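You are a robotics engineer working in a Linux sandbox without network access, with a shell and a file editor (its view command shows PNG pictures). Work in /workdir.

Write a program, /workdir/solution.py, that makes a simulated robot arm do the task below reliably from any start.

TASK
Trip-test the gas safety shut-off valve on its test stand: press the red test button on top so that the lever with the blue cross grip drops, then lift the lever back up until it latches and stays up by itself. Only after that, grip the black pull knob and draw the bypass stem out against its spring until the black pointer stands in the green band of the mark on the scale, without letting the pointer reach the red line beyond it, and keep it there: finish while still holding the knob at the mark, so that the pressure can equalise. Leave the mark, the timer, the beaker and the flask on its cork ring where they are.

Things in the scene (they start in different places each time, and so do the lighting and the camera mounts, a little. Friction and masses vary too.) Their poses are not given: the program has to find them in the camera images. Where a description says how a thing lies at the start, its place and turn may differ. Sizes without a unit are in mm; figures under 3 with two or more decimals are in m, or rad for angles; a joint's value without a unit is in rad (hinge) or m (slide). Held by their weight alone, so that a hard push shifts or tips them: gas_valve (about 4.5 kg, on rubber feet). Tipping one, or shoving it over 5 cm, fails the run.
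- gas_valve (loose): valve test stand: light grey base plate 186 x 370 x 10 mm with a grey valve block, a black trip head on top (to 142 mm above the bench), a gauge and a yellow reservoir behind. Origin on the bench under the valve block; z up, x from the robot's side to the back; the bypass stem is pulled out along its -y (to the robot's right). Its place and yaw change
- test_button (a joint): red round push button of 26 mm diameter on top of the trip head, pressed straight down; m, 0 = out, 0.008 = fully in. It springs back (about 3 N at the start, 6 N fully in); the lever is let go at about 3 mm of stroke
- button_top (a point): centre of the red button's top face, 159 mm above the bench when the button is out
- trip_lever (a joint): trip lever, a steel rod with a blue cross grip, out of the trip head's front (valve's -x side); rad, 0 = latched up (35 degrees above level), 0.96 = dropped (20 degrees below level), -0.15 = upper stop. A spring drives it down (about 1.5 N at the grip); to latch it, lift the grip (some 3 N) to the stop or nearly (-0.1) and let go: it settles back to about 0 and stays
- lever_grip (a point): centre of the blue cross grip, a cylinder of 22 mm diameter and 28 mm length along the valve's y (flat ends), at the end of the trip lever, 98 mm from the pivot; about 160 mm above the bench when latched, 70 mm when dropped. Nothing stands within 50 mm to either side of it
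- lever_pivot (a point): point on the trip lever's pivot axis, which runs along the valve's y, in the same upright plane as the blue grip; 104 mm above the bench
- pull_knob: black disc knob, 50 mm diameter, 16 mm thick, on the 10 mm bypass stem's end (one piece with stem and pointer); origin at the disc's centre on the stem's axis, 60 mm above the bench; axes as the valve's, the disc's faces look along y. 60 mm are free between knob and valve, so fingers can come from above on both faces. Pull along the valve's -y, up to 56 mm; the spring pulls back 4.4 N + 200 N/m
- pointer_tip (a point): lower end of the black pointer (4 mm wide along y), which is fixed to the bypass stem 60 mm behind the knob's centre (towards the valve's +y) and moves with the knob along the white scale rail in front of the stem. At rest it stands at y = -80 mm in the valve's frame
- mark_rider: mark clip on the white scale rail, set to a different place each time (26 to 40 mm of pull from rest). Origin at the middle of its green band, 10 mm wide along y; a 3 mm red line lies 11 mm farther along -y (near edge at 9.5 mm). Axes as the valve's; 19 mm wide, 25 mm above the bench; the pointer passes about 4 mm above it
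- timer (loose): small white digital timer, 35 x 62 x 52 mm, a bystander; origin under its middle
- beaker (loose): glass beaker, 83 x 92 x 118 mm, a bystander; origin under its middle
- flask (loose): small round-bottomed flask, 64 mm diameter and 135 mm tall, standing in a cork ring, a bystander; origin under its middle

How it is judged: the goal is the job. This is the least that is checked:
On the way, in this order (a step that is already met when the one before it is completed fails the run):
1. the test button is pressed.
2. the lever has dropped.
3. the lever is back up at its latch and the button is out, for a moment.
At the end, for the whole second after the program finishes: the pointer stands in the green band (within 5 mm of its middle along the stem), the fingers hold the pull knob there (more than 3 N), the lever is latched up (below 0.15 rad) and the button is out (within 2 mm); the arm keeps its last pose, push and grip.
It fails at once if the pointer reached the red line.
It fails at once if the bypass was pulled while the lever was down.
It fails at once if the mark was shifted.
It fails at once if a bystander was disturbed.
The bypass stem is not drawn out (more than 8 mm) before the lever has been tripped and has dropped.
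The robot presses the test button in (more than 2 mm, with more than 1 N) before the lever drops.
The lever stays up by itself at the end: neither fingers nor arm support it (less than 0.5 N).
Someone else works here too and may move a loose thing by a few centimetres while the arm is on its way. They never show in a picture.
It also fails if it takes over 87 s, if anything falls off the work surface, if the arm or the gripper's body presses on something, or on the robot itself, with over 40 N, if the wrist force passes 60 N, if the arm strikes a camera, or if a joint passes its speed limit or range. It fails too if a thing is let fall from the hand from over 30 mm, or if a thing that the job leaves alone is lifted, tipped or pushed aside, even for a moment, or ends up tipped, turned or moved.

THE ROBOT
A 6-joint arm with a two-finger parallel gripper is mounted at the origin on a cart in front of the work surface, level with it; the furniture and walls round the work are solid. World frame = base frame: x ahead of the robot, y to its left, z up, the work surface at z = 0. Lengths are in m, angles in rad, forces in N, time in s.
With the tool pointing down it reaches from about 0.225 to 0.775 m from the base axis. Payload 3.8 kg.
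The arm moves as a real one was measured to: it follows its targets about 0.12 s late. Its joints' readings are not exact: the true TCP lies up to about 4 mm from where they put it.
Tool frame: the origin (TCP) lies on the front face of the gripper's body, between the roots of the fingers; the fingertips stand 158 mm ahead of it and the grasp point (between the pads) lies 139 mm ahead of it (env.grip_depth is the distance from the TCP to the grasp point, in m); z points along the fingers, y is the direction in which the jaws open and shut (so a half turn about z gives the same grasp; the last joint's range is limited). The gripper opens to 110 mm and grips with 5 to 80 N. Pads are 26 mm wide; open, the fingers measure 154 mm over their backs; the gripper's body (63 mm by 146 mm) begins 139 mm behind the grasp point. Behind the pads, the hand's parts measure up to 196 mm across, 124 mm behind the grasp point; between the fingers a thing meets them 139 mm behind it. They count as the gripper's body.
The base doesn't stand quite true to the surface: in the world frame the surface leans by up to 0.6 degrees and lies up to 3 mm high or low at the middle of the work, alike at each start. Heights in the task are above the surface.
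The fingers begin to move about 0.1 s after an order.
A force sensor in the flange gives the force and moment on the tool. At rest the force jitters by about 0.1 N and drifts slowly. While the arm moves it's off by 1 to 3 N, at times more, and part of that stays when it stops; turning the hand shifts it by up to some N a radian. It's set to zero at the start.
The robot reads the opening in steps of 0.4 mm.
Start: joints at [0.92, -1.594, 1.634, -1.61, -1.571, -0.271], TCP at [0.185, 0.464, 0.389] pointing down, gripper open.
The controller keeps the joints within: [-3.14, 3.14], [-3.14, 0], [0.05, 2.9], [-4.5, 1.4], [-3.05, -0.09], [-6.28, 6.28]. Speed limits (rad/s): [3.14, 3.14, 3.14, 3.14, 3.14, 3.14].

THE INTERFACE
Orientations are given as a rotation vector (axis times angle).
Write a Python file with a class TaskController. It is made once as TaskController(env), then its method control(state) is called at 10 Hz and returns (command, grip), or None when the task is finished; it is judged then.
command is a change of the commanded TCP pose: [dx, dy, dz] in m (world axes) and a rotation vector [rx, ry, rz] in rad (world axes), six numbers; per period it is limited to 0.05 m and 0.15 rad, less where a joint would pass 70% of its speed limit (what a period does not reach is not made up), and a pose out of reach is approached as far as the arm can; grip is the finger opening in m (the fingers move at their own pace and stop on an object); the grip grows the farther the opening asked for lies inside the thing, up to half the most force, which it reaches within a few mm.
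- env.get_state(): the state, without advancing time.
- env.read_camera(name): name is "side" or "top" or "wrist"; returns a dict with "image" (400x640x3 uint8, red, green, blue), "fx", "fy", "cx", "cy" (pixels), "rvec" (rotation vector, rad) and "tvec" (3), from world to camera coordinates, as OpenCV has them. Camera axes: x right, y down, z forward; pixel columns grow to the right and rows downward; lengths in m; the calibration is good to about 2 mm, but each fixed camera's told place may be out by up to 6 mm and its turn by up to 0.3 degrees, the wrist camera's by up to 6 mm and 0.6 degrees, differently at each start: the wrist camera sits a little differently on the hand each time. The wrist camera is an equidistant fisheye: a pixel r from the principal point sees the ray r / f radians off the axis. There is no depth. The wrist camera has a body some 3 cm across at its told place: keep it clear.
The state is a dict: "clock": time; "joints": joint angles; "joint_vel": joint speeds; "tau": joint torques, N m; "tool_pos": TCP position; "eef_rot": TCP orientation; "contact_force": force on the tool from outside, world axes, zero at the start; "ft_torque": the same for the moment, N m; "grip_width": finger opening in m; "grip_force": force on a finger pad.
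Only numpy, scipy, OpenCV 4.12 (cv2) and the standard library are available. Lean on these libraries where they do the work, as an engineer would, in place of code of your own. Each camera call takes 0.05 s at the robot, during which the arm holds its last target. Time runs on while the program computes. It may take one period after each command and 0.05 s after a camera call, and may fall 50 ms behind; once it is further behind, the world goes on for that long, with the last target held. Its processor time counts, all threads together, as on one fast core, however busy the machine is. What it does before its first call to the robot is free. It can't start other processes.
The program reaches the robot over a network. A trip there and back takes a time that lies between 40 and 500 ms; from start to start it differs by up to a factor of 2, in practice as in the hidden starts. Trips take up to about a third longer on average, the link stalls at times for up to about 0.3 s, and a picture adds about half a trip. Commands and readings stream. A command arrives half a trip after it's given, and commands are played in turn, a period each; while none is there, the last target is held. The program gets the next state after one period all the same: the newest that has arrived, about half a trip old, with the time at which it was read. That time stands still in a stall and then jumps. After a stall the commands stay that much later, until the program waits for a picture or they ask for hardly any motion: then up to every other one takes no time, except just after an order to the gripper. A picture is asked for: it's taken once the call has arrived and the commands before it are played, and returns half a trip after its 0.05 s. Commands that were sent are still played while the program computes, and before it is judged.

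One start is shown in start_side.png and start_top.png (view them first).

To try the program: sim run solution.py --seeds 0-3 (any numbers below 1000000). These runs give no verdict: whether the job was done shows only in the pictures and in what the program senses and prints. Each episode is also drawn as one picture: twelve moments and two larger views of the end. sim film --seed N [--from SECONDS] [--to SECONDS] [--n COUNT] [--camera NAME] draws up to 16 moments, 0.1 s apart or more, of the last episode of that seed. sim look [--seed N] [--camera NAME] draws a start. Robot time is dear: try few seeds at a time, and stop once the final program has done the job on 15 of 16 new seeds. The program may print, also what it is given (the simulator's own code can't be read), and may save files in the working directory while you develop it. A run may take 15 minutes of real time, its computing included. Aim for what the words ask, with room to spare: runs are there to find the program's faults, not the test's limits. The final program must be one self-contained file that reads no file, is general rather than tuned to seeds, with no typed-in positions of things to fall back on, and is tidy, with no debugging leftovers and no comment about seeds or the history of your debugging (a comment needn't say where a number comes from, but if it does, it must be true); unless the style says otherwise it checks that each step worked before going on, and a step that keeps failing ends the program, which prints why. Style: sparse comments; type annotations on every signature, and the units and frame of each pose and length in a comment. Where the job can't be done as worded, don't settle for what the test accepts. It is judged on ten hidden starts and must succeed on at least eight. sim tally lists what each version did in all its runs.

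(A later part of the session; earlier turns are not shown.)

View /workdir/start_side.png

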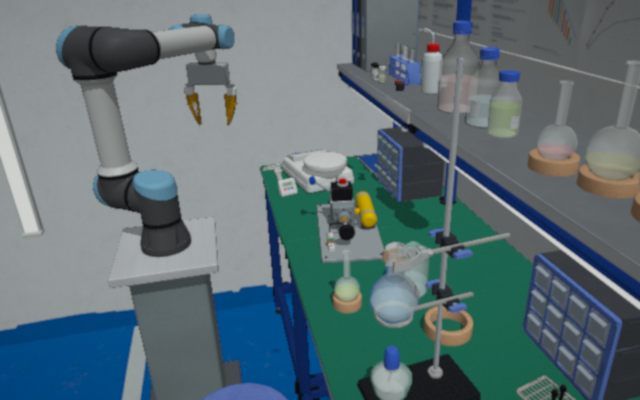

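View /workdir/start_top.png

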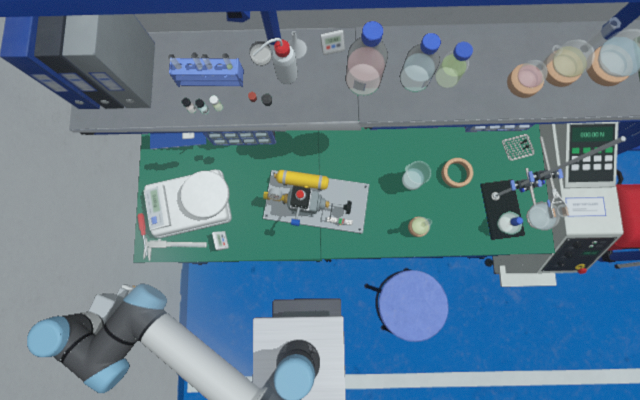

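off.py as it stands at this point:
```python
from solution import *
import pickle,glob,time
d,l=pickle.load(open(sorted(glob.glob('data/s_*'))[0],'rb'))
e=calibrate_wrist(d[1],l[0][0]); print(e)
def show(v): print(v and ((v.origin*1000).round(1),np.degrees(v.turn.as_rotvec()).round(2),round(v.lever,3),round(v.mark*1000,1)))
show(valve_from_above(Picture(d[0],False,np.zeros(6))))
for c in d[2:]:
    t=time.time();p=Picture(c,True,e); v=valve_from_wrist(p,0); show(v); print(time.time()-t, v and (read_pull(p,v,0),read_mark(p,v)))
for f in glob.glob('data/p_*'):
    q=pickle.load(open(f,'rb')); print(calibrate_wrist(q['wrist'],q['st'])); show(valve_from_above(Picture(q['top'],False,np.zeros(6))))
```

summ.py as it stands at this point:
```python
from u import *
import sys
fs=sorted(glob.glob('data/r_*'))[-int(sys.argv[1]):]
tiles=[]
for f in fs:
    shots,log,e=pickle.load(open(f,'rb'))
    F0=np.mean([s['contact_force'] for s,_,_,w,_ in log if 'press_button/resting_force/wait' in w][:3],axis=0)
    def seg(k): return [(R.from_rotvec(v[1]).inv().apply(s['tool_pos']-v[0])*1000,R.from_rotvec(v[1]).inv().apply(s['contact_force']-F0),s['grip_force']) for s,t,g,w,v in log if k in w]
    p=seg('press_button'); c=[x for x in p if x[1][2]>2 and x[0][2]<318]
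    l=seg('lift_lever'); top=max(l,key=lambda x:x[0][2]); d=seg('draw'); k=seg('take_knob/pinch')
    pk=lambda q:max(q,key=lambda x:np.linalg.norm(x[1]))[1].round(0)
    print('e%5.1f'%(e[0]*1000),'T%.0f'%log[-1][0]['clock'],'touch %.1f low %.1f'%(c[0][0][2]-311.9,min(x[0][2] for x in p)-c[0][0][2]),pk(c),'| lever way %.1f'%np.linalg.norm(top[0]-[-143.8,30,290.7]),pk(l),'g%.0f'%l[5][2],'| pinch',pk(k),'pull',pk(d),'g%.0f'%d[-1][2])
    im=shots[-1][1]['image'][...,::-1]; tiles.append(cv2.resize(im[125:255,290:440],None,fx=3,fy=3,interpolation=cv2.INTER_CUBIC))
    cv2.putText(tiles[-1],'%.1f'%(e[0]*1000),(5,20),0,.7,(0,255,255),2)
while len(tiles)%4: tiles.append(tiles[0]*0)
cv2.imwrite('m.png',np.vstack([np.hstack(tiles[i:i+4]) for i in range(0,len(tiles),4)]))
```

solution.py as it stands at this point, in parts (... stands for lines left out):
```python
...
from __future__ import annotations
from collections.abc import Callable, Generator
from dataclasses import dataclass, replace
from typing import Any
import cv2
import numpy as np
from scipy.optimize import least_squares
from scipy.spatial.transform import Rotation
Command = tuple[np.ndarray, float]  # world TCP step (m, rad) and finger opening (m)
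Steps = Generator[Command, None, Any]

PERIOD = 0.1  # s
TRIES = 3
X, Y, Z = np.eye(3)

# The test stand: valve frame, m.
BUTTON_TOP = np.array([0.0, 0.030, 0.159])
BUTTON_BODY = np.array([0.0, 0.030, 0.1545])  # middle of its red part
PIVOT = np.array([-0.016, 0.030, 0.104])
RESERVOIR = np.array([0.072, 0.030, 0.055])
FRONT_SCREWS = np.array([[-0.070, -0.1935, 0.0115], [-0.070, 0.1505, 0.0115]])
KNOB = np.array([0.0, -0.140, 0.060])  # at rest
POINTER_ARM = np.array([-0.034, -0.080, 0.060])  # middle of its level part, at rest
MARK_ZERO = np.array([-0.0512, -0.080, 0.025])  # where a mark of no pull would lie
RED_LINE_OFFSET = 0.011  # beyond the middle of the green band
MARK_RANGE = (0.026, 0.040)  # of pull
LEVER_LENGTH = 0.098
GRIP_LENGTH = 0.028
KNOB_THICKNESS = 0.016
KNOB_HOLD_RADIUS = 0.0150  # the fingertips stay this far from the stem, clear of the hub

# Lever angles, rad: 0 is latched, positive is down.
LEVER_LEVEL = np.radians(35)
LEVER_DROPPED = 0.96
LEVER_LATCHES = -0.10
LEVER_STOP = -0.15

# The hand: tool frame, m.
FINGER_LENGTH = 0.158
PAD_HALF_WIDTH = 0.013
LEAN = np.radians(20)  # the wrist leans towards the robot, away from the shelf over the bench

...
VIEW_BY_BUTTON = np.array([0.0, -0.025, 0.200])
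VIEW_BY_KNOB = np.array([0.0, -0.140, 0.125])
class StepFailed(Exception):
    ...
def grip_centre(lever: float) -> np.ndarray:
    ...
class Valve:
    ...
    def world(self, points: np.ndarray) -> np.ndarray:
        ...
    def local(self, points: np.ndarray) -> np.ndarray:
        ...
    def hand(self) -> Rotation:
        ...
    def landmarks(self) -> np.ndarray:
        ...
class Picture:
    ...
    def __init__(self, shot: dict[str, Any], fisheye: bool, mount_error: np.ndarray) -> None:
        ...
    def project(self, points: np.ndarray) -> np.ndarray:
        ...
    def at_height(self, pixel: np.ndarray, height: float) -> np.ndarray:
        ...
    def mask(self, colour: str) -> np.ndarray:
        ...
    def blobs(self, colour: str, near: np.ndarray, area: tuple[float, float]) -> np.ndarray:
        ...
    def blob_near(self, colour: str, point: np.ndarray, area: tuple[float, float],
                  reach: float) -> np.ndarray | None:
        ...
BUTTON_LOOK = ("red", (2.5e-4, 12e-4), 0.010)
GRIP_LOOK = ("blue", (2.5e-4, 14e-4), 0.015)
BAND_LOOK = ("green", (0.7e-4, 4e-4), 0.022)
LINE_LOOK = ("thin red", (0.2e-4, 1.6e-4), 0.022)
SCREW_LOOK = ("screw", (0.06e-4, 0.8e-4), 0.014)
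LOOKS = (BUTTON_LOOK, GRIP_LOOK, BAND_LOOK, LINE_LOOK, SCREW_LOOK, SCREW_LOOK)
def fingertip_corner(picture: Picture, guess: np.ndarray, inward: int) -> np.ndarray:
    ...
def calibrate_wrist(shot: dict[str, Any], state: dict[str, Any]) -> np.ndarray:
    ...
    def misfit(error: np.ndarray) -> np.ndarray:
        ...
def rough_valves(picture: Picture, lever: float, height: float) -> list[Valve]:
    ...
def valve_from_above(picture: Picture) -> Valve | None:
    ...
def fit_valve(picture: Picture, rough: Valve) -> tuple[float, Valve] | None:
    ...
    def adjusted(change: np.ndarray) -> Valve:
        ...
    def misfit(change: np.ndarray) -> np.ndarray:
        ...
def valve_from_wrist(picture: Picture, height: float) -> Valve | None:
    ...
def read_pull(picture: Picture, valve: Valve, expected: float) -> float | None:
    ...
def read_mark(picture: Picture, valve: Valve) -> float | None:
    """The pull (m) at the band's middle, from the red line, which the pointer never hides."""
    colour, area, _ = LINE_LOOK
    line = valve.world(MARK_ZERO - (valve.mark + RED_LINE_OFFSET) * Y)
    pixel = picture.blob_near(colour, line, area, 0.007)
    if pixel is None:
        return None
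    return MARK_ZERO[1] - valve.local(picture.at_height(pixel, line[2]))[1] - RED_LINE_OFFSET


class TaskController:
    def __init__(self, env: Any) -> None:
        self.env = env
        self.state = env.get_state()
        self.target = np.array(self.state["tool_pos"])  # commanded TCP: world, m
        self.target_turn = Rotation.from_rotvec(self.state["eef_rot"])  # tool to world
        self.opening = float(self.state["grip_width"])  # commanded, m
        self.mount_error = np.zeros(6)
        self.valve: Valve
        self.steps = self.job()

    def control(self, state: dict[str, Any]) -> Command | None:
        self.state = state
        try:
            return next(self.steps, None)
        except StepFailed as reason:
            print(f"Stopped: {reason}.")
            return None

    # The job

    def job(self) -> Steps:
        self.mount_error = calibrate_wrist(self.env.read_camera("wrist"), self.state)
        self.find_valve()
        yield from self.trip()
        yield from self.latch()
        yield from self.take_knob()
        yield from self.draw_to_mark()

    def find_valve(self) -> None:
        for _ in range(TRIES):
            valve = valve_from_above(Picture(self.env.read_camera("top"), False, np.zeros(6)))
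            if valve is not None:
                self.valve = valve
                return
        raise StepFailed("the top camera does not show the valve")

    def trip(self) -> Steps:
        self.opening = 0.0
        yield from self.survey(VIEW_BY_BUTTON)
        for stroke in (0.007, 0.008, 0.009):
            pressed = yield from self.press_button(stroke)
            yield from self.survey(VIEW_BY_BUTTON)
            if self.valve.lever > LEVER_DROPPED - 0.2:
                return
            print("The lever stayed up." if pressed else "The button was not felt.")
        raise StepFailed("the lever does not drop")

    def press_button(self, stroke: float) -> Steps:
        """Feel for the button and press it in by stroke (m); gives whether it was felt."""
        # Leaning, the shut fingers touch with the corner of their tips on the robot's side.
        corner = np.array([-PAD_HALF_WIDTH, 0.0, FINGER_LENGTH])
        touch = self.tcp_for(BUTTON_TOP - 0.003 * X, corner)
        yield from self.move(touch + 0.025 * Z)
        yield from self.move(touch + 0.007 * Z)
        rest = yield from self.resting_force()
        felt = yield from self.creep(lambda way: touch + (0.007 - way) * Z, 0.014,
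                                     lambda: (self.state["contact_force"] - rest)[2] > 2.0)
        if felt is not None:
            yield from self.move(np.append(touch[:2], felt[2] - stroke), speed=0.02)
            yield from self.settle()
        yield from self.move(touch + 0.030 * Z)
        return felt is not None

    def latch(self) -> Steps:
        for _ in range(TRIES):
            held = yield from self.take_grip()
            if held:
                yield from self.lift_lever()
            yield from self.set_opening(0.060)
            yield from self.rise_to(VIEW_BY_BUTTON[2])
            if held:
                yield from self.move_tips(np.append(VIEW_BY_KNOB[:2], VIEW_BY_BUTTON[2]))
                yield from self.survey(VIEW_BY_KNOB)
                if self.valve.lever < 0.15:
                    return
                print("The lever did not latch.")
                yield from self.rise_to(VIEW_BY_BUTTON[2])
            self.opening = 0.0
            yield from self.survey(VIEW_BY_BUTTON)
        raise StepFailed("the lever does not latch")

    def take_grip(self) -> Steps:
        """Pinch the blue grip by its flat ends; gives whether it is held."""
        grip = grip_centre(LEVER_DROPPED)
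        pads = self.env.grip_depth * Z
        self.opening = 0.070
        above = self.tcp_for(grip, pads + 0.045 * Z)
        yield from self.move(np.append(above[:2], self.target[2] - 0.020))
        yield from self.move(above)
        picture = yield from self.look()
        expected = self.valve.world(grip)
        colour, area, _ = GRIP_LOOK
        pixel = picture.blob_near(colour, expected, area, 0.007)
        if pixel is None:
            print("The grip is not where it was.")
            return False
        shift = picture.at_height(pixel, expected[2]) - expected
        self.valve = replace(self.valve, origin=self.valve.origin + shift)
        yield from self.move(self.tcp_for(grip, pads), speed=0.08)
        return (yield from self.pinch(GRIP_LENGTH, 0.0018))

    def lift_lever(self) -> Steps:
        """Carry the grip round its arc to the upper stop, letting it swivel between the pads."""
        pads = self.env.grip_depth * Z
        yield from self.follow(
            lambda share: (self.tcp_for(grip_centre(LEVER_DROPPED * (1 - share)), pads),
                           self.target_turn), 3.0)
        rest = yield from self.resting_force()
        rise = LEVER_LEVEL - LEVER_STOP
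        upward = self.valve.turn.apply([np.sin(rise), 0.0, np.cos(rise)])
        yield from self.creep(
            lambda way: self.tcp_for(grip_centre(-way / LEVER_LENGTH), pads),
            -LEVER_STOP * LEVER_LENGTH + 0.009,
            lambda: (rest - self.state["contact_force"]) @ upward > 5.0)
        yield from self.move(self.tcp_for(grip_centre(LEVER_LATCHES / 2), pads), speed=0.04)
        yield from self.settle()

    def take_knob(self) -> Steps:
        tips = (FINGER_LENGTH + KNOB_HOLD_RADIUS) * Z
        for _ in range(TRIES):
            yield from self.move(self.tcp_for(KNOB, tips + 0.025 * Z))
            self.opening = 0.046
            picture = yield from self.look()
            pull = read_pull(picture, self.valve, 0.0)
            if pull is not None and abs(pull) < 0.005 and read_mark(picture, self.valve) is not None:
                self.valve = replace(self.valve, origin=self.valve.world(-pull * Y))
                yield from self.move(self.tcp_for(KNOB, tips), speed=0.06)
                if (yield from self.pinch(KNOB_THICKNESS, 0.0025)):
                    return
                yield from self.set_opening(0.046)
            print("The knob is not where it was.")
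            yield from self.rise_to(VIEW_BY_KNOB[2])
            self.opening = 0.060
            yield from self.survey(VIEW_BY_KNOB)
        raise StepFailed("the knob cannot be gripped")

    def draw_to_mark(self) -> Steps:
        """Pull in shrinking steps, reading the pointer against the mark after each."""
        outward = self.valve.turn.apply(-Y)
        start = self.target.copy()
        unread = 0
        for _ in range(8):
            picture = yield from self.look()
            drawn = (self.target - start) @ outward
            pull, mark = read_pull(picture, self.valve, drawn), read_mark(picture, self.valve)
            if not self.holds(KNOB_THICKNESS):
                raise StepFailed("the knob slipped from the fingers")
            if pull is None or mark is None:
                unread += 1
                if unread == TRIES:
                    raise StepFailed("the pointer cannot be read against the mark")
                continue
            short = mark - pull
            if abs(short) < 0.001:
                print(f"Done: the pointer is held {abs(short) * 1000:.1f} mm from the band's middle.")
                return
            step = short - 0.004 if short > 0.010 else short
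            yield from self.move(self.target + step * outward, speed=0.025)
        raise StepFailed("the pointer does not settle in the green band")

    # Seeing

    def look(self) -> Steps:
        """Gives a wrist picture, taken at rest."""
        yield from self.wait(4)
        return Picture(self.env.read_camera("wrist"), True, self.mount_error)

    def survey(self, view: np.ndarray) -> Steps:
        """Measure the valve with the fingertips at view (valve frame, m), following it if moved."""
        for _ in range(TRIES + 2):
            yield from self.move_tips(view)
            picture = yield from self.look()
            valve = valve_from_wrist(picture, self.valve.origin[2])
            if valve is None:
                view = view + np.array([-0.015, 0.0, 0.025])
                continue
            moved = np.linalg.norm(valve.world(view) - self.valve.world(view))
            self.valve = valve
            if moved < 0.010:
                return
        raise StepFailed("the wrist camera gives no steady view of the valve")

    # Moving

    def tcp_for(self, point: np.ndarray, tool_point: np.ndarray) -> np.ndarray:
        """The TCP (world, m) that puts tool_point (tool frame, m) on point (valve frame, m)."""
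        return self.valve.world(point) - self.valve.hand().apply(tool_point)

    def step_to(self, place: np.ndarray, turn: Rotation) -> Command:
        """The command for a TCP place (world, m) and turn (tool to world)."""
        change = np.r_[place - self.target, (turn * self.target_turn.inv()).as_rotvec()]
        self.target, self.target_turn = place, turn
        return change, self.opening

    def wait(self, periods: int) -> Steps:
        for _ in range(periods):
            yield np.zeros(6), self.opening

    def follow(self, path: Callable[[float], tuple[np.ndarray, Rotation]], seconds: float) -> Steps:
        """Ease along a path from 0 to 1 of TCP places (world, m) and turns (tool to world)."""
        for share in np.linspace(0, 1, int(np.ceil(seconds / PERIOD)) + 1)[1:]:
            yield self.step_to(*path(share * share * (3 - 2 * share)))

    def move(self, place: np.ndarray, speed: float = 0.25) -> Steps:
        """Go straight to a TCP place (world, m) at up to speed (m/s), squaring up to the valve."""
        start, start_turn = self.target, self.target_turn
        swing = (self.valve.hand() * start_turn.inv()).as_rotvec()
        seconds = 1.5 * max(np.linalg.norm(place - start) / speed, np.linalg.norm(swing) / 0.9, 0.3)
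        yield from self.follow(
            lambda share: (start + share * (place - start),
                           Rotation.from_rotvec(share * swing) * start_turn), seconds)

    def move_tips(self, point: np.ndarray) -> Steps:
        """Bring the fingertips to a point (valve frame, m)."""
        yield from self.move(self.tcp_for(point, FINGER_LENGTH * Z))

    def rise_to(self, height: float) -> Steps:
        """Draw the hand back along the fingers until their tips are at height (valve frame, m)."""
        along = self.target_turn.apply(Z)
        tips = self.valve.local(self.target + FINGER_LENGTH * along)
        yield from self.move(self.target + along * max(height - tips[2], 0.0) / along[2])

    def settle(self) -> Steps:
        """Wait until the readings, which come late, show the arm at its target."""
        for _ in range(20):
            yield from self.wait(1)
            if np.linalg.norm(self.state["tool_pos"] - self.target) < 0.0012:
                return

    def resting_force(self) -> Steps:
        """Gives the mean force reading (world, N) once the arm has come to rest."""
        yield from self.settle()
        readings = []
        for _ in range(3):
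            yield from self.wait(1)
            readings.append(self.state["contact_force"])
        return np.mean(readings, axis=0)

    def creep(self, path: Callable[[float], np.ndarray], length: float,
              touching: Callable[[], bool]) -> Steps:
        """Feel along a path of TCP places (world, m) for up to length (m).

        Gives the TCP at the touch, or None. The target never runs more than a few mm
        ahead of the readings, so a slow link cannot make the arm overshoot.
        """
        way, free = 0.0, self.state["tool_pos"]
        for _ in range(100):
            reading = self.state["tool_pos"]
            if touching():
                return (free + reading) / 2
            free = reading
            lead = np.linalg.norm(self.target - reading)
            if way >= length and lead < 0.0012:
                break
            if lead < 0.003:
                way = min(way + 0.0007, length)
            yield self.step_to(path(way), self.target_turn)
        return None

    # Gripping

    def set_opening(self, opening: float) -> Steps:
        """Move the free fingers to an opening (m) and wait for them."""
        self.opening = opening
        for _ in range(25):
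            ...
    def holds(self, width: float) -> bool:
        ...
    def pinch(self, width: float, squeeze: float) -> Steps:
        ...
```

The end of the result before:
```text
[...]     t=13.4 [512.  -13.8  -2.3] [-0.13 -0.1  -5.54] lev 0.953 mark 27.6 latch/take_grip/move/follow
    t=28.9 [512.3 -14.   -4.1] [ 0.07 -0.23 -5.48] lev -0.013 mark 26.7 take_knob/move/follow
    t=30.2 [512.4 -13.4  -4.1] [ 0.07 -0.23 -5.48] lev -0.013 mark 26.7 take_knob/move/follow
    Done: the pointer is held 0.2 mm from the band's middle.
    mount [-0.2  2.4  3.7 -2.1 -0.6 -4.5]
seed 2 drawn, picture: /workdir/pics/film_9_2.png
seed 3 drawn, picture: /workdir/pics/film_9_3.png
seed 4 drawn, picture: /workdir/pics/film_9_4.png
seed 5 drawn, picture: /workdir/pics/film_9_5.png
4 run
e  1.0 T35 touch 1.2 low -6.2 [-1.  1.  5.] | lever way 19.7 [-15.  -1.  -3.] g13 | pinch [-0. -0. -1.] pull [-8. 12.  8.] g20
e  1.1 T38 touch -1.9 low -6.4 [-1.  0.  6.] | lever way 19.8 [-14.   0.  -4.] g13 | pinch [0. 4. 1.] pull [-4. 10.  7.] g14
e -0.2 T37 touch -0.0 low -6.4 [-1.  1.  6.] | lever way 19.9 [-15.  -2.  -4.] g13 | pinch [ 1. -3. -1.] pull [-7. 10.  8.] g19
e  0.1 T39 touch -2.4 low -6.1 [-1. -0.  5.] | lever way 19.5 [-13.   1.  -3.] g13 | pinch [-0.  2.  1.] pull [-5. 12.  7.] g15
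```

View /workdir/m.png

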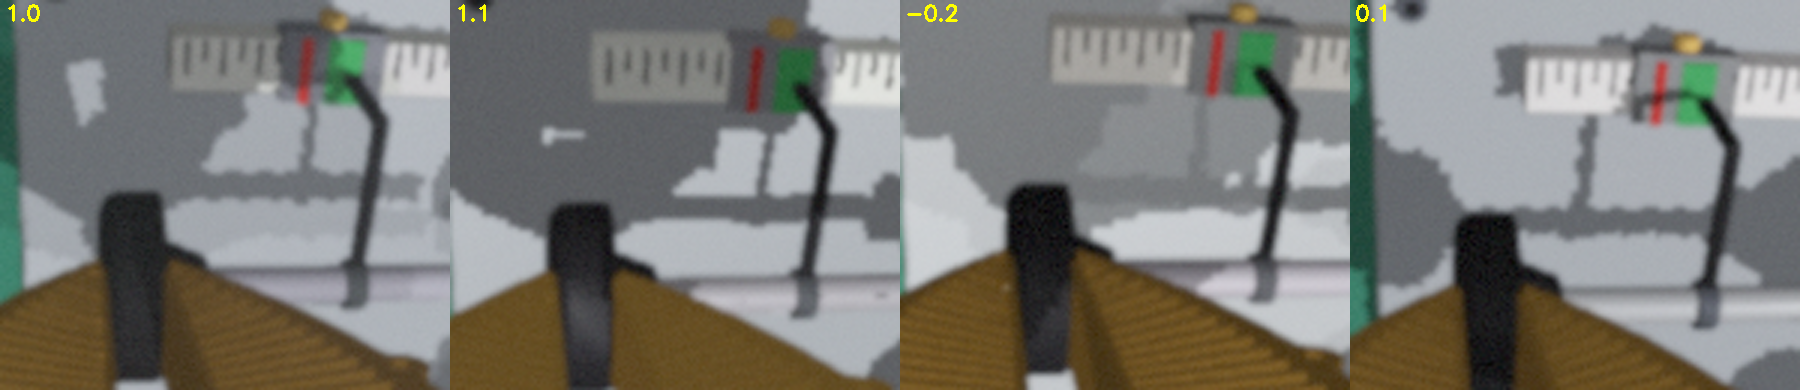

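```bash
cd /workdir; cat > off.py <<'E'
from solution import *
import pickle,glob,sys
np.set_printoptions(suppress=True,linewidth=200)
tiles=[]
for f in sorted(glob.glob('data/r_*'))[-int(sys.argv[1]):]:
    shots,log,e=pickle.load(open(f,'rb')); print(f)
    last=None
    for n,c,st,v,w in shots[2:]:
        p=Picture(c,True,e); v0=Valve(*v); v=valve_from_wrist(p,v0.origin[2])
        if v is None: continue
        tips=v.local(st['tool_pos']+Rotation.from_rotvec(st['eef_rot']).apply([0,0,.158]))
        if tips[2]<.115: continue
        px=[p.blob_near(cc,pt,a,r) for pt,(cc,a,r) in zip(v.landmarks(),LOOKS)]
        print((v.origin*1000).round(1),round(v.mark*1000,1),'pull',read_pull(p,v,0) and round(read_pull(p,v,0)*1000,1),[None if q is None else (q-u).round(1).tolist() for q,u in zip(px,p.project(v.landmarks()))])
        im=c['image'][...,::-1].copy(); im=cv2.resize(im,None,fx=3,fy=3)
        for q in px:
            if q is not None: cv2.circle(im,tuple((q*3+1).astype(int)),3,(0,255,255),-1)
        last=im[270:870,720:1920]
    tiles.append(cv2.resize(last,None,fx=.75,fy=.75))
cv2.imwrite('m.png',np.vstack([np.hstack(tiles[i:i+2]) for i in (0,2)]))
E
python3 off.py 4
```

View /workdir/m.png

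```text
data/r_1799219898980_1042.pkl
[592.  -12.   -2.6] 35.1 pull -0.2 [[-0.3, -0.3], [0.4, -0.1], [0.0, 0.2], [0.0, 0.1], [-0.1, 0.0], [-0.1, 0.1]]
[592.1 -11.9  -2.7] 35.4 pull -0.3 [[0.0, -0.4], [0.0, 0.0], [-0.0, 0.1], [0.0, 0.1], [-0.2, 0.0], [0.1, 0.3]]
[592.  -11.2  -4.5] 34.5 pull -0.2 [[-0.8, -1.0], [0.6, -0.2], [0.1, 0.4], [-0.1, 0.3], [-0.1, -0.2], [0.2, 0.3]]
data/r_1799219902364_1102.pkl
[552.2 -53.3   0.8] 28.0 pull 0.2 [[-0.2, -0.2], [0.3, -0.1], [0.2, 0.3], [-0.1, 0.3], [-0.1, -0.2], [-0.0, 0.0]]
[552.  -53.3   1.4] 27.8 pull -0.1 [[0.1, -0.2], [-0.1, -0.0], [0.1, 0.1], [-0.0, 0.5], [-0.1, -0.3], [0.1, 0.1]]
[552.  -55.5   1.5] 24.8 pull -2.4 [[0.0, -2.5], [-0.1, 0.0], [-0.0, 0.8], [0.0, 0.9], [2.8, 0.7], [0.5, 0.2]]
data/r_1799219903256_172.pkl
[512.1 -14.8  -1.6] 27.5 pull 0.1 [[-0.2, -0.3], [0.3, -0.1], [0.1, 0.2], [-0.0, -0.0], [-0.1, 0.2], [0.0, 0.2]]
[512.1 -14.7  -2.3] 27.6 pull 0.2 [[-0.0, -0.3], [0.2, 0.1], [0.1, 0.1], [-0.1, 0.0], [-0.2, -0.0], [0.0, 0.1]]
[512.3 -14.   -4.1] 26.7 pull -0.3 [[-0.6, -1.0], [0.3, -0.1], [0.1, 0.3], [-0.1, 0.6], [-0.1, -0.2], [0.3, 0.3]]
data/r_1799219906324_62.pkl
[566.1  48.1   1.1] 34.9 pull -0.3 [[-0.4, -0.2], [0.2, -0.1], [0.1, 0.4], [-0.1, -0.2], [-0.1, 0.2], [0.2, 0.1]]
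[566.5  48.2   0.3] 35.1 pull -0.1 [[-0.4, -0.3], [0.2, -0.0], [0.1, 0.1], [-0.2, -0.2], [-0.0, 0.4], [0.2, 0.1]]
[566.6  48.1   0.1] 35.1 pull -0.2 [[-0.2, -0.4], [0.1, 0.1], [0.1, 0.1], [-0.1, 0.1], [-0.2, -0.0], [0.3, 0.1]]
[565.9  45.7   0.2] 31.5 pull -2.5 [[0.1, -2.4], [-0.2, 0.1], [0.1, 0.7], [-0.1, 0.5], [2.7, -0.1], [1.1, 0.3]]
```

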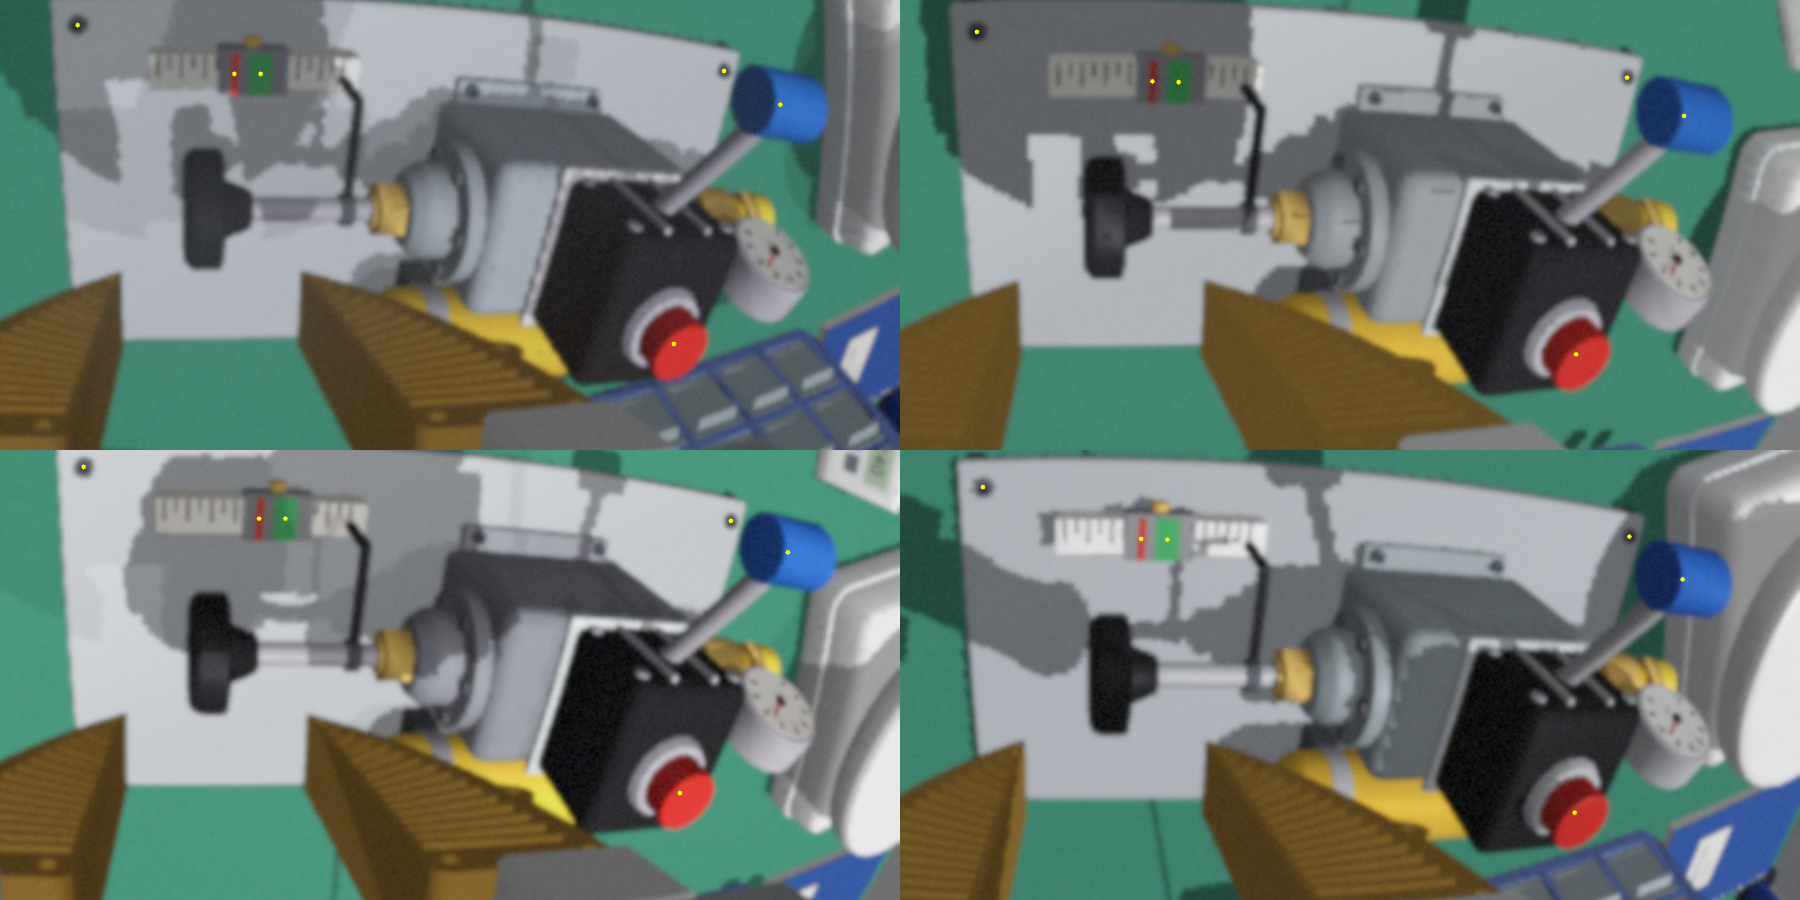

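```bash
cd /workdir; cat > ba2.py <<'E'
import solution as S
from solution import *
import pickle,glob,sys
np.set_printoptions(suppress=True,linewidth=200)
runs=[]
for f in sorted(glob.glob('data/r_*')):
    shots,log,e=pickle.load(open(f,'rb')); obs=[]; v1=None
    for n,c,st,v,w in shots[2:]:
        p=Picture(c,True,e); v0=Valve(*v)
        tips=v0.local(st['tool_pos']+Rotation.from_rotvec(st['eef_rot']).apply([0,0,.158]))
        v=valve_from_wrist(p,v0.origin[2]) if tips[2]>.115 else None
        if v is None:
            if v1 is None or len(obs)>6: continue
            v=replace(v1,lever=.96 if tips[1]>0 else 0); use=[1,4,5] if tips[1]>0 else [3,4]
        else: use=range(6); v1=v1 or v
        px=[p.blob_near(cc,pt,a,r) for pt,(cc,a,r) in zip(v.landmarks(),LOOKS)]
        use=[i for i in use if px[i] is not None and np.linalg.norm(px[i]-p.project(v.landmarks())[i])<4]
        obs.append((c,v.lever>.5,use,np.array([px[i] for i in use])))
    c=shots[0][1]; st=log[0][0]; p=Picture(c,True,np.zeros(6))
    cor=lambda dx,dy,st=st:st['tool_pos']+Rotation.from_rotvec(st['eef_rot']).apply([[-.013+dx,s*(st['grip_width']/2+dy),.158] for s in (1,-1)])
    seen=np.array([fingertip_corner(p,g,i) for g,i in zip(p.project(cor(0,0)),(1,-1))])
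    runs.append((obs,v1,e,c,cor,seen))
def res(x):
    g=x[:12]*1e-3; out=[]
    for k,(obs,v,e,c0,cor,seen) in enumerate(runs):
        y=x[12+13*k:25+13*k]*1e-3; e=y[:6]
        vv=Valve(v.origin+y[6:9],Rotation.from_rotvec(y[9:12])*v.turn,0,v.mark+y[12])
        for c,dr,use,px in obs:
            band=np.array([-.0512+g[0],-.08-vv.mark,.025])
            L=np.array([[0,.03,.1545+g[1]],grip_centre(.96 if dr else g[2]*10)+[g[3],0,0],band,band-.011*Y,[-.07+g[4],-.1935+g[5],.0115+g[6]],[-.07+g[4],.1505+g[7],.0115+g[6]]])
            if len(use): out.append((Picture(c,True,e).project(vv.world(L[use]))-px).ravel()/.25)
        out+= [(Picture(c0,True,e).project(cor(g[8],g[9]))-seen).ravel()/.4,e[:3]/.003,e[3:]/.005,(y[9:11]+v.turn.as_rotvec()[:2])/.006]
    return np.concatenate(out+[g/.01])
x0=np.r_[np.zeros(12),np.concatenate([np.r_[r[2]*1e3,np.zeros(7)] for r in runs])]
s=least_squares(res,x0,loss='soft_l1',max_nfev=25)
print(dict(zip('markx btnz latch*100 pivx sx s1y sz s2y fx fy'.split(),s.x[:10].round(2))),np.std(s.fun))
for k,r in enumerate(runs): y=s.x[12+13*k:25+13*k]; print(y[:6].round(1),(r[1].origin*1e3+y[6:9]).round(1),np.degrees(r[1].turn.as_rotvec()+y[9:12]/1e3).round(2),round(r[1].mark*1e3+y[12],1))
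E
time python3 ba2.py
```

```text
{'markx': np.float64(0.04), 'btnz': np.float64(-1.42), 'latch*100': np.float64(0.13), 'pivx': np.float64(-0.61), 'sx': np.float64(0.08), 's1y': np.float64(0.35), 'sz': np.float64(-1.22), 's2y': np.float64(2.33), 'fx': np.float64(1.66), 'fy': np.float64(0.96)} 1.044634390547673
[ 3.1 -3.6  0.3 -2.6  8.1  8.4] [615.8  57.5   2.2] [-0.07 -0.02 13.34] 30.5
[-1.   1.9 -1.4  0.8  9.  10.9] [591.9 -11.1   0.4] [ -0.09   0.06 -11.51] 34.5
[-0.8 -1.3  1.3 -1.5  8.2  6.9] [552.5 -52.9   3.6] [-0.25  0.04  2.73] 27.2
[-2.8  3.5  0.6 -3.4  9.4  0. ] [512.2 -13.8   0.9] [-0.01  0.05 -5.62] 26.8
[-1.3 -3.7 -1.9  0.2  4.7  0.1] [566.8  47.9   3.1] [ -0.09   0.1  -11.25] 34.2

real	0m11.802s
user	0m27.486s
sys	0m13.214s
```

```bash
cd /workdir; python3 - <<'E'
s=open('ba2.py').read()
s=s.replace("if len(use): out","c=dict(c,fx=c['fx']*(1+g[10]),fy=c['fy']*(1+g[10]))\n            if len(use): out").replace("Picture(c0,True,e)","Picture(dict(c0,fx=c0['fx']*(1+g[10]),fy=c0['fy']*(1+g[10])),True,e)").replace("fx fy'.split(),s.x[:10]","fx fy f'.split(),s.x[:11]")
open('ba3.py','w').write(s)
E
OMP_NUM_THREADS=1 python3 ba3.py
```

```text
{'markx': np.float64(-0.14), 'btnz': np.float64(-1.72), 'latch*100': np.float64(-0.01), 'pivx': np.float64(-0.8), 'sx': np.float64(0.23), 's1y': np.float64(0.29), 'sz': np.float64(-2.18), 's2y': np.float64(2.33), 'fx': np.float64(1.35), 'fy': np.float64(0.46), 'f': np.float64(8.22)} 0.9947175304161854
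[ 3.5 -3.5  0.3 -1.4  6.9  8.5] [617.2  57.7   0.2] [-0.11 -0.1  13.27] 30.5
[-0.7  2.  -1.4  2.5  8.  11. ] [593.1 -11.3  -1.7] [ -0.16   0.01 -11.58] 34.4
[-0.4 -1.1  1.2  0.2  7.   7.2] [553.7 -52.8   1.6] [-0.3  -0.01  2.66] 27.1
[-2.5  3.7  0.6 -1.4  8.7  0.1] [513.4 -13.9  -1.2] [-0.07  0.01 -5.68] 26.7
[-0.9 -3.6 -2.   1.4  3.6  0.2] [568.1  47.6   1.1] [ -0.18   0.02 -11.32] 34.1
```

```bash
cd /workdir; python3 - <<'E'
s=open('solution.py').read()
def rep(a,b):
    global s
    assert s.count(a)==1,a
    s=s.replace(a,b)
rep("0.030, 0.1545]","0.030, 0.153]")
rep("[-0.016, 0.030","[-0.0167, 0.030")
rep("[[-0.070, -0.1935, 0.0115], [-0.070, 0.1505, 0.0115]]","[[-0.070, -0.193, 0.010], [-0.070, 0.153, 0.010]]")
rep("LEVER_LATCHES = -0.10\n","LEVER_LATCHES = -0.11\n")
rep("KNOB_THICKNESS = 0.016\n","GRIP_SAG = 0.0025  # the swivelling grip creeps down between the pads by about this much\nKNOB_THICKNESS = 0.016\n")
a=s.index("    def lift_lever"); b=s.index("    def take_knob")
s=s[:a]+'''    def lift_lever(self) -> Steps:
        """Carry the grip round its arc to the upper stop, letting it swivel between the pads."""
        def tcp_at(lever: float) -> np.ndarray:
            """The TCP (world, m) that holds the lever at an angle (rad)."""
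            sag = GRIP_SAG * (LEVER_DROPPED - lever) / (LEVER_DROPPED - LEVER_STOP)
            return self.tcp_for(grip_centre(lever) + sag * Z, self.env.grip_depth * Z)

        swing = LEVER_LATCHES - LEVER_DROPPED
        yield from self.follow(
            lambda share: (tcp_at(LEVER_DROPPED + share * swing), self.target_turn), 3.5)
        rest = yield from self.resting_force()
        rise = LEVER_LEVEL - LEVER_STOP
        upward = self.valve.turn.apply([np.sin(rise), 0.0, np.cos(rise)])
        yield from self.creep(lambda way: tcp_at(LEVER_LATCHES - way / LEVER_LENGTH), 0.010, 0.0018,
                              lambda: (rest - self.state["contact_force"]) @ upward > 3.5)
        yield from self.move(tcp_at(LEVER_LATCHES / 2), speed=0.04)
        yield from self.settle()

'''+s[b:]
rep("(0.007 - way) * Z, 0.014,","(0.007 - way) * Z, 0.014, 0.003,")
a=s.index("    def creep"); b=s.index("    # Gripping")
s=s[:a]+'''    def creep(self, path: Callable[[float], np.ndarray], length: float, most_lead: float,
              touching: Callable[[], bool]) -> Steps:
        """Feel along a path of TCP places (world, m) for up to length (m).

        Gives the TCP at the touch, or None. The target waits whenever it is most_lead (m)
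        ahead of the readings, so a slow link cannot make the arm overshoot.
        """
        way, free = 0.0, self.state["tool_pos"]
        for _ in range(80):
            reading = self.state["tool_pos"]
            if touching():
                return (free + reading) / 2
            free = reading
            lead = np.linalg.norm(self.target - reading)
            if way >= length and lead < ARRIVED:
                break
            if lead < most_lead:
                way = min(way + most_lead / 4, length)
            yield self.step_to(path(way), self.target_turn)
        return None

'''+s[b:]
rep("self.target) < 0.0012","self.target) < ARRIVED")
rep("TRIES = 3\n","TRIES = 3\nARRIVED = 0.0012  # m; the arm gives way by nearly this much under a light load\n")
open('solution.py','w').write(s)
E
python3 off.py 5 | cut -c1-170; cat solution.py devtail.py > dev.py; sim run dev.py --seeds 6-11; python3 summ.py 6
```

View /workdir/m.png

```text
data/r_1799219790558_4163.pkl
[615.3  56.3  -0.1] 30.6 pull -0.3 [[0.3, 0.2], [-0.1, 0.0], [0.0, -0.0], [-0.1, -0.3], [-0.0, 0.1], [-0.3, -0.0]]
[615.6  56.5  -0.6] 30.8 pull -0.1 [[0.2, 0.2], [-0.1, -0.1], [0.0, -0.1], [-0.0, 0.2], [0.1, -0.2], [-0.4, -0.1]]
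[615.4  57.   -2. ] 29.9 pull -0.5 [[0.3, -0.1], [-0.3, 0.1], [-0.0, 0.2], [0.0, 0.0], [-0.1, -0.2], [0.2, 0.0]]
data/r_1799219898980_1042.pkl
[592.1 -12.9  -2.6] 34.3 pull -0.8 [[0.2, 0.1], [0.1, -0.0], [-0.0, -0.0], [0.0, -0.2], [0.0, 0.1], [-0.5, -0.0]]
[592.2 -12.8  -2.8] 34.7 pull -0.7 [[0.2, -0.0], [0.1, 0.1], [-0.0, -0.1], [0.0, -0.1], [-0.1, 0.2], [-0.3, 0.0]]
[592.  -11.8  -4.1] 34.1 pull -0.4 [[0.1, -0.4], [0.0, -0.0], [0.1, 0.1], [-0.1, 0.1], [-0.1, -0.0], [-0.0, 0.3]]
data/r_1799219902364_1102.pkl
[552.5 -54.1   0.6] 27.3 pull -0.3 [[0.2, 0.1], [-0.0, 0.0], [0.2, 0.0], [-0.1, 0.0], [-0.1, -0.1], [-0.4, -0.1]]
[552.3 -54.1   1.3] 27.1 pull -0.5 [[0.2, 0.1], [0.0, 0.0], [0.1, -0.1], [-0.0, 0.3], [-0.1, -0.2], [-0.3, -0.1]]
[553.  -53.3  -0.5] 26.6 pull -0.8 [[0.4, -0.4], [-0.2, 0.1], [0.0, 0.0], [-0.0, 0.1], [-0.2, -0.0], [0.1, 0.4]]
data/r_1799219903256_172.pkl
[512.2 -15.7  -1.8] 26.7 pull -0.4 [[0.2, 0.0], [-0.0, 0.0], [0.0, -0.0], [-0.0, -0.3], [-0.0, 0.2], [-0.4, 0.1]]
[512.3 -15.6  -2.4] 26.9 pull -0.2 [[0.1, 0.0], [0.2, 0.2], [0.1, -0.1], [-0.1, -0.2], [-0.1, 0.1], [-0.3, -0.2]]
[512.4 -14.6  -3.7] 26.3 pull -0.5 [[0.4, -0.3], [-0.2, 0.1], [0.0, -0.0], [-0.0, 0.3], [-0.2, -0.1], [0.1, 0.3]]
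data/r_1799219906324_62.pkl
[566.2  47.2   1. ] 34.0 pull -0.8 [[0.1, 0.1], [0.1, -0.0], [0.1, 0.1], [-0.1, -0.5], [-0.0, 0.2], [-0.2, -0.0]]
[566.6  47.3   0.4] 34.3 pull -0.7 [[0.1, 0.1], [0.0, -0.0], [0.1, -0.1], [-0.1, -0.5], [0.0, 0.4], [-0.3, 0.0]]
[566.7  47.3   0.1] 34.4 pull -0.6 [[0.0, -0.1], [0.2, 0.3], [0.1, -0.1], [-0.1, -0.1], [-0.2, 0.1], [-0.2, -0.2]]
[567.1  47.6  -1.5] 33.4 pull -0.9 [[0.5, -0.6], [-0.5, 0.1], [0.1, 0.3], [-0.1, 0.1], [-0.3, -0.3], [0.5, 0.3]]
seed 6: ran (41.4 s)
  peaks (forces smoothed over 0.04 s; joint_speed as a share of its limit): {'wrist_N': 18.18, 'joint_speed': 0.42}
  printed:
    t=0.0 [ 578.6 -130.7    0. ] [ 0.    0.   -3.41] lev 0.000 mark 33.0 trip/survey/move_tips/move/follow
    t=5.6 [ 574.  -127.8    0.8] [-0.54  0.02 -3.13] lev -0.008 mark 39.6 trip/press_button/move/follow
    t=12.1 [ 574.2 -127.7    0.5] [-0.57 -0.06 -3.19] lev 0.968 mark 40.0 latch/take_grip/move/follow
    t=14.6 [ 574.4 -126.5    0.5] [-0.57 -0.06 -3.19] lev 0.968 mark 40.0 latch/take_grip/move/follow
    t=29.6 [ 574.3 -126.8   -1.4] [-0.09 -0.22 -2.9 ] lev -0.020 mark 39.2 take_knob/move/follow
    t=31.2 [ 574.4 -125.8   -1.4] [-0.09 -0.22 -2.9 ] lev -0.020 mark 39.2 take_knob/move/follow
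    Done: the pointer is held 0.1 mm from the band's middle.
    mount [-0.  -2.7  7.7  2.7 -0.6  3.1]
seed 7: ran (36.93 s)
  peaks (forces smoothed over 0.04 s; joint_speed as a share of its limit): {'wrist_N': 14.18, 'joint_speed': 0.44}
  printed:
    t=0.0 [579.5  31.    0. ] [ 0.    0.   -7.39] lev 0.000 mark 33.0 trip/survey/move_tips/move/follow
    t=4.5 [574.   30.5  -0.6] [-0.22 -0.01 -7.46] lev -0.000 mark 30.2 trip/press_button/move/follow
    t=10.3 [574.   30.7  -0.6] [-0.1  -0.06 -7.43] lev 0.980 mark 30.3 latch/take_grip/move/follow
    t=12.6 [573.8  30.8  -0.6] [-0.1  -0.06 -7.43] lev 0.980 mark 30.3 latch/take_grip/move/follow
    t=26.7 [574.1  31.2  -1.3] [ 0.03 -0.15 -7.31] lev -0.007 mark 29.9 take_knob/move/follow
    t=28.0 [574.2  31.5  -1.3] [ 0.03 -0.15 -7.31] lev -0.007 mark 29.9 take_knob/move/follow
    Done: the pointer is held 0.0 mm from the band's middle.
    mount [ 2.  -2.2  4.3  2.2  2.  10.6]
seed 8: ran (36.42 s, 0.07 s of it while the program computed)
  peaks (forces smoothed over 0.04 s; joint_speed as a share of its limit): {'wrist_N': 18.52, 'joint_speed': 0.49}
  printed:
    t=0.0 [522.7  -2.5   0. ] [0.   0.   8.35] lev 0.000 mark 33.0 trip/survey/move_tips/move/follow
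    t=4.7 [518.9   0.7  -1.4] [-0.08  0.09  8.62] lev -0.007 mark 38.1 trip/press_button/move/follow
    t=10.3 [518.9   0.7  -1.3] [-0.12  0.08  8.61] lev 0.965 mark 38.1 latch/take_grip/move/follow
    t=12.5 [518.4   0.5  -1.3] [-0.12  0.08  8.61] lev 0.965 mark 38.1 latch/take_grip/move/follow
    t=26.1 [519.4   1.1  -2.2] [0.14 0.03 8.79] lev -0.011 mark 37.8 take_knob/move/follow
    t=27.3 [519.4   1.3  -2.2] [0.14 0.03 8.79] lev -0.011 mark 37.8 take_knob/move/follow
    Done: the pointer is held 0.1 mm from the band's middle.
    mount [ 2.4 -2.8  5.7  2.7  1.8 -0.3]
seed 9: ran (41.48 s, 0.26 s of it while the program computed)
  peaks (forces smoothed over 0.04 s; joint_speed as a share of its limit): {'wrist_N': 17.1, 'joint_speed': 0.42}
  printed:
    t=0.0 [624.5 -44.3  -0. ] [0.   0.   7.95] lev 0.000 mark 33.0 trip/survey/move_tips/move/follow
    t=5.4 [611.9 -45.6  -0.2] [-0.31  0.14  8.58] lev -0.019 mark 35.8 trip/survey/move_tips/move/follow
    t=6.8 [611.7 -45.6  -0.4] [-0.26  0.13  8.47] lev -0.019 mark 35.9 trip/press_button/move/follow
    t=13.2 [611.8 -45.5  -0.7] [-0.43  0.2   8.37] lev 0.982 mark 36.1 latch/take_grip/move/follow
    t=15.5 [612.2 -44.6  -0.7] [-0.43  0.2   8.37] lev 0.982 mark 36.1 latch/take_grip/move/follow
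    t=30.1 [612.5 -45.2  -2.5] [0.01 0.07 8.61] lev -0.025 mark 35.1 take_knob/move/follow
    t=31.6 [612.4 -44.1  -2.5] [0.01 0.07 8.61] lev -0.025 mark 35.1 take_knob/move/follow
    Done: the pointer is held 0.0 mm from the band's middle.
    mount [-1.2 -1.5  6.7  1.6 -1.9 -0.3]
seed 10: ran (38.87 s)
  peaks (forces smoothed over 0.04 s; joint_speed as a share of its limit): {'wrist_N': 15.17, 'joint_speed': 0.4}
  printed:
    t=0.0 [602.3 -92.5   0. ] [ 0.    0.   -9.87] lev 0.000 mark 33.0 trip/survey/move_tips/move/follow
    t=5.2 [596.9 -93.6   0.9] [-0.32  0.06 -9.57] lev -0.009 mark 33.5 trip/press_button/move/follow
    t=11.1 [597.1 -93.7   1. ] [-0.37  0.01 -9.66] lev 0.968 mark 33.5 latch/take_grip/move/follow
    t=13.7 [597.1 -93.1   1. ] [-0.37  0.01 -9.66] lev 0.968 mark 33.5 latch/take_grip/move/follow
    t=27.9 [597.6 -93.2  -0.6] [-0.05 -0.14 -9.49] lev -0.019 mark 32.8 take_knob/move/follow
    t=29.5 [597.7 -92.7  -0.6] [-0.05 -0.14 -9.49] lev -0.019 mark 32.8 take_knob/move/follow
    Done: the pointer is held 0.1 mm from the band's middle.
    mount [ 4.1 -3.5 -1.   3.2  4.4  5.9]
seed 11: ran (40.54 s)
  peaks (forces smoothed over 0.04 s; joint_speed as a share of its limit): {'wrist_N': 14.26, 'joint_speed': 0.43}
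  printed:
    t=0.0 [544.4 -19.    0. ] [  0.     0.   -13.13] lev 0.000 mark 33.0 trip/survey/move_tips/move/follow
    t=4.9 [547.9 -17.4   0.1] [ -0.22   0.11 -12.8 ] lev -0.015 mark 27.8 trip/press_button/move/follow
    t=11.7 [548.1 -17.4   0.3] [ -0.33   0.15 -12.94] lev 0.965 mark 28.1 latch/take_grip/move/follow
    t=14.1 [548.3 -17.1   0.3] [ -0.33   0.15 -12.94] lev 0.965 mark 28.1 latch/take_grip/move/follow
    t=29.2 [547.9 -17.1  -0.5] [  0.04  -0.13 -12.68] lev -0.020 mark 27.1 take_knob/move/follow
    t=30.6 [548.  -16.4  -0.5] [  0.04  -0.13 -12.68] lev -0.020 mark 27.1 take_knob/move/follow
    Done: the pointer is held 0.1 mm from the band's middle.
    mount [-1.3 -4.3 -0.1  3.9 -1.2 -0.7]
seed 6 drawn, picture: /workdir/pics/film_15_6.png
seed 7 drawn, picture: /workdir/pics/film_15_7.png
seed 8 drawn, picture: /workdir/pics/film_15_8.png
seed 9 drawn, picture: /workdir/pics/film_15_9.png
seed 10 drawn, picture: /workdir/pics/film_15_10.png
seed 11 drawn, picture: /workdir/pics/film_15_11.png
6 run
e  2.4 T35 touch -0.7 low -6.3 [-1.  1.  5.] | lever way 17.7 [-5. -2. -8.] g13 | pinch [ 1. -3. -1.] pull [-8. 13. 11.] g18
e  2.0 T35 touch -1.2 low -6.1 [-1.  0.  4.] | lever way 17.8 [-5.  1. -8.] g13 | pinch [ 0. -1. -0.] pull [-6. 10.  7.] g17
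e -1.2 T39 touch -0.7 low -6.3 [-2. -0.  5.] | lever way 17.4 [-5. -2. -7.] g13 | pinch [-0. -1. -0.] pull [-9. 12.  9.] g18
e -0.0 T39 touch -1.3 low -6.1 [-2. -0.  5.] | lever way 18.0 [-4. -6. -9.] g13 | pinch [ 1. -3. -1.] pull [-9. 13.  9.] g18
e  4.1 T37 touch -1.6 low -6.2 [-2. -0.  5.] | lever way 17.8 [-5. -1. -8.] g13 | pinch [0. 1. 0.] pull [-7. 11.  8.] g17
e -1.3 T39 touch -1.5 low -6.2 [-1. -0.  5.] | lever way 17.6 [-5. -2. -8.] g13 | pinch [0. 1. 0.] pull [-7. 10.  7.] g16
```

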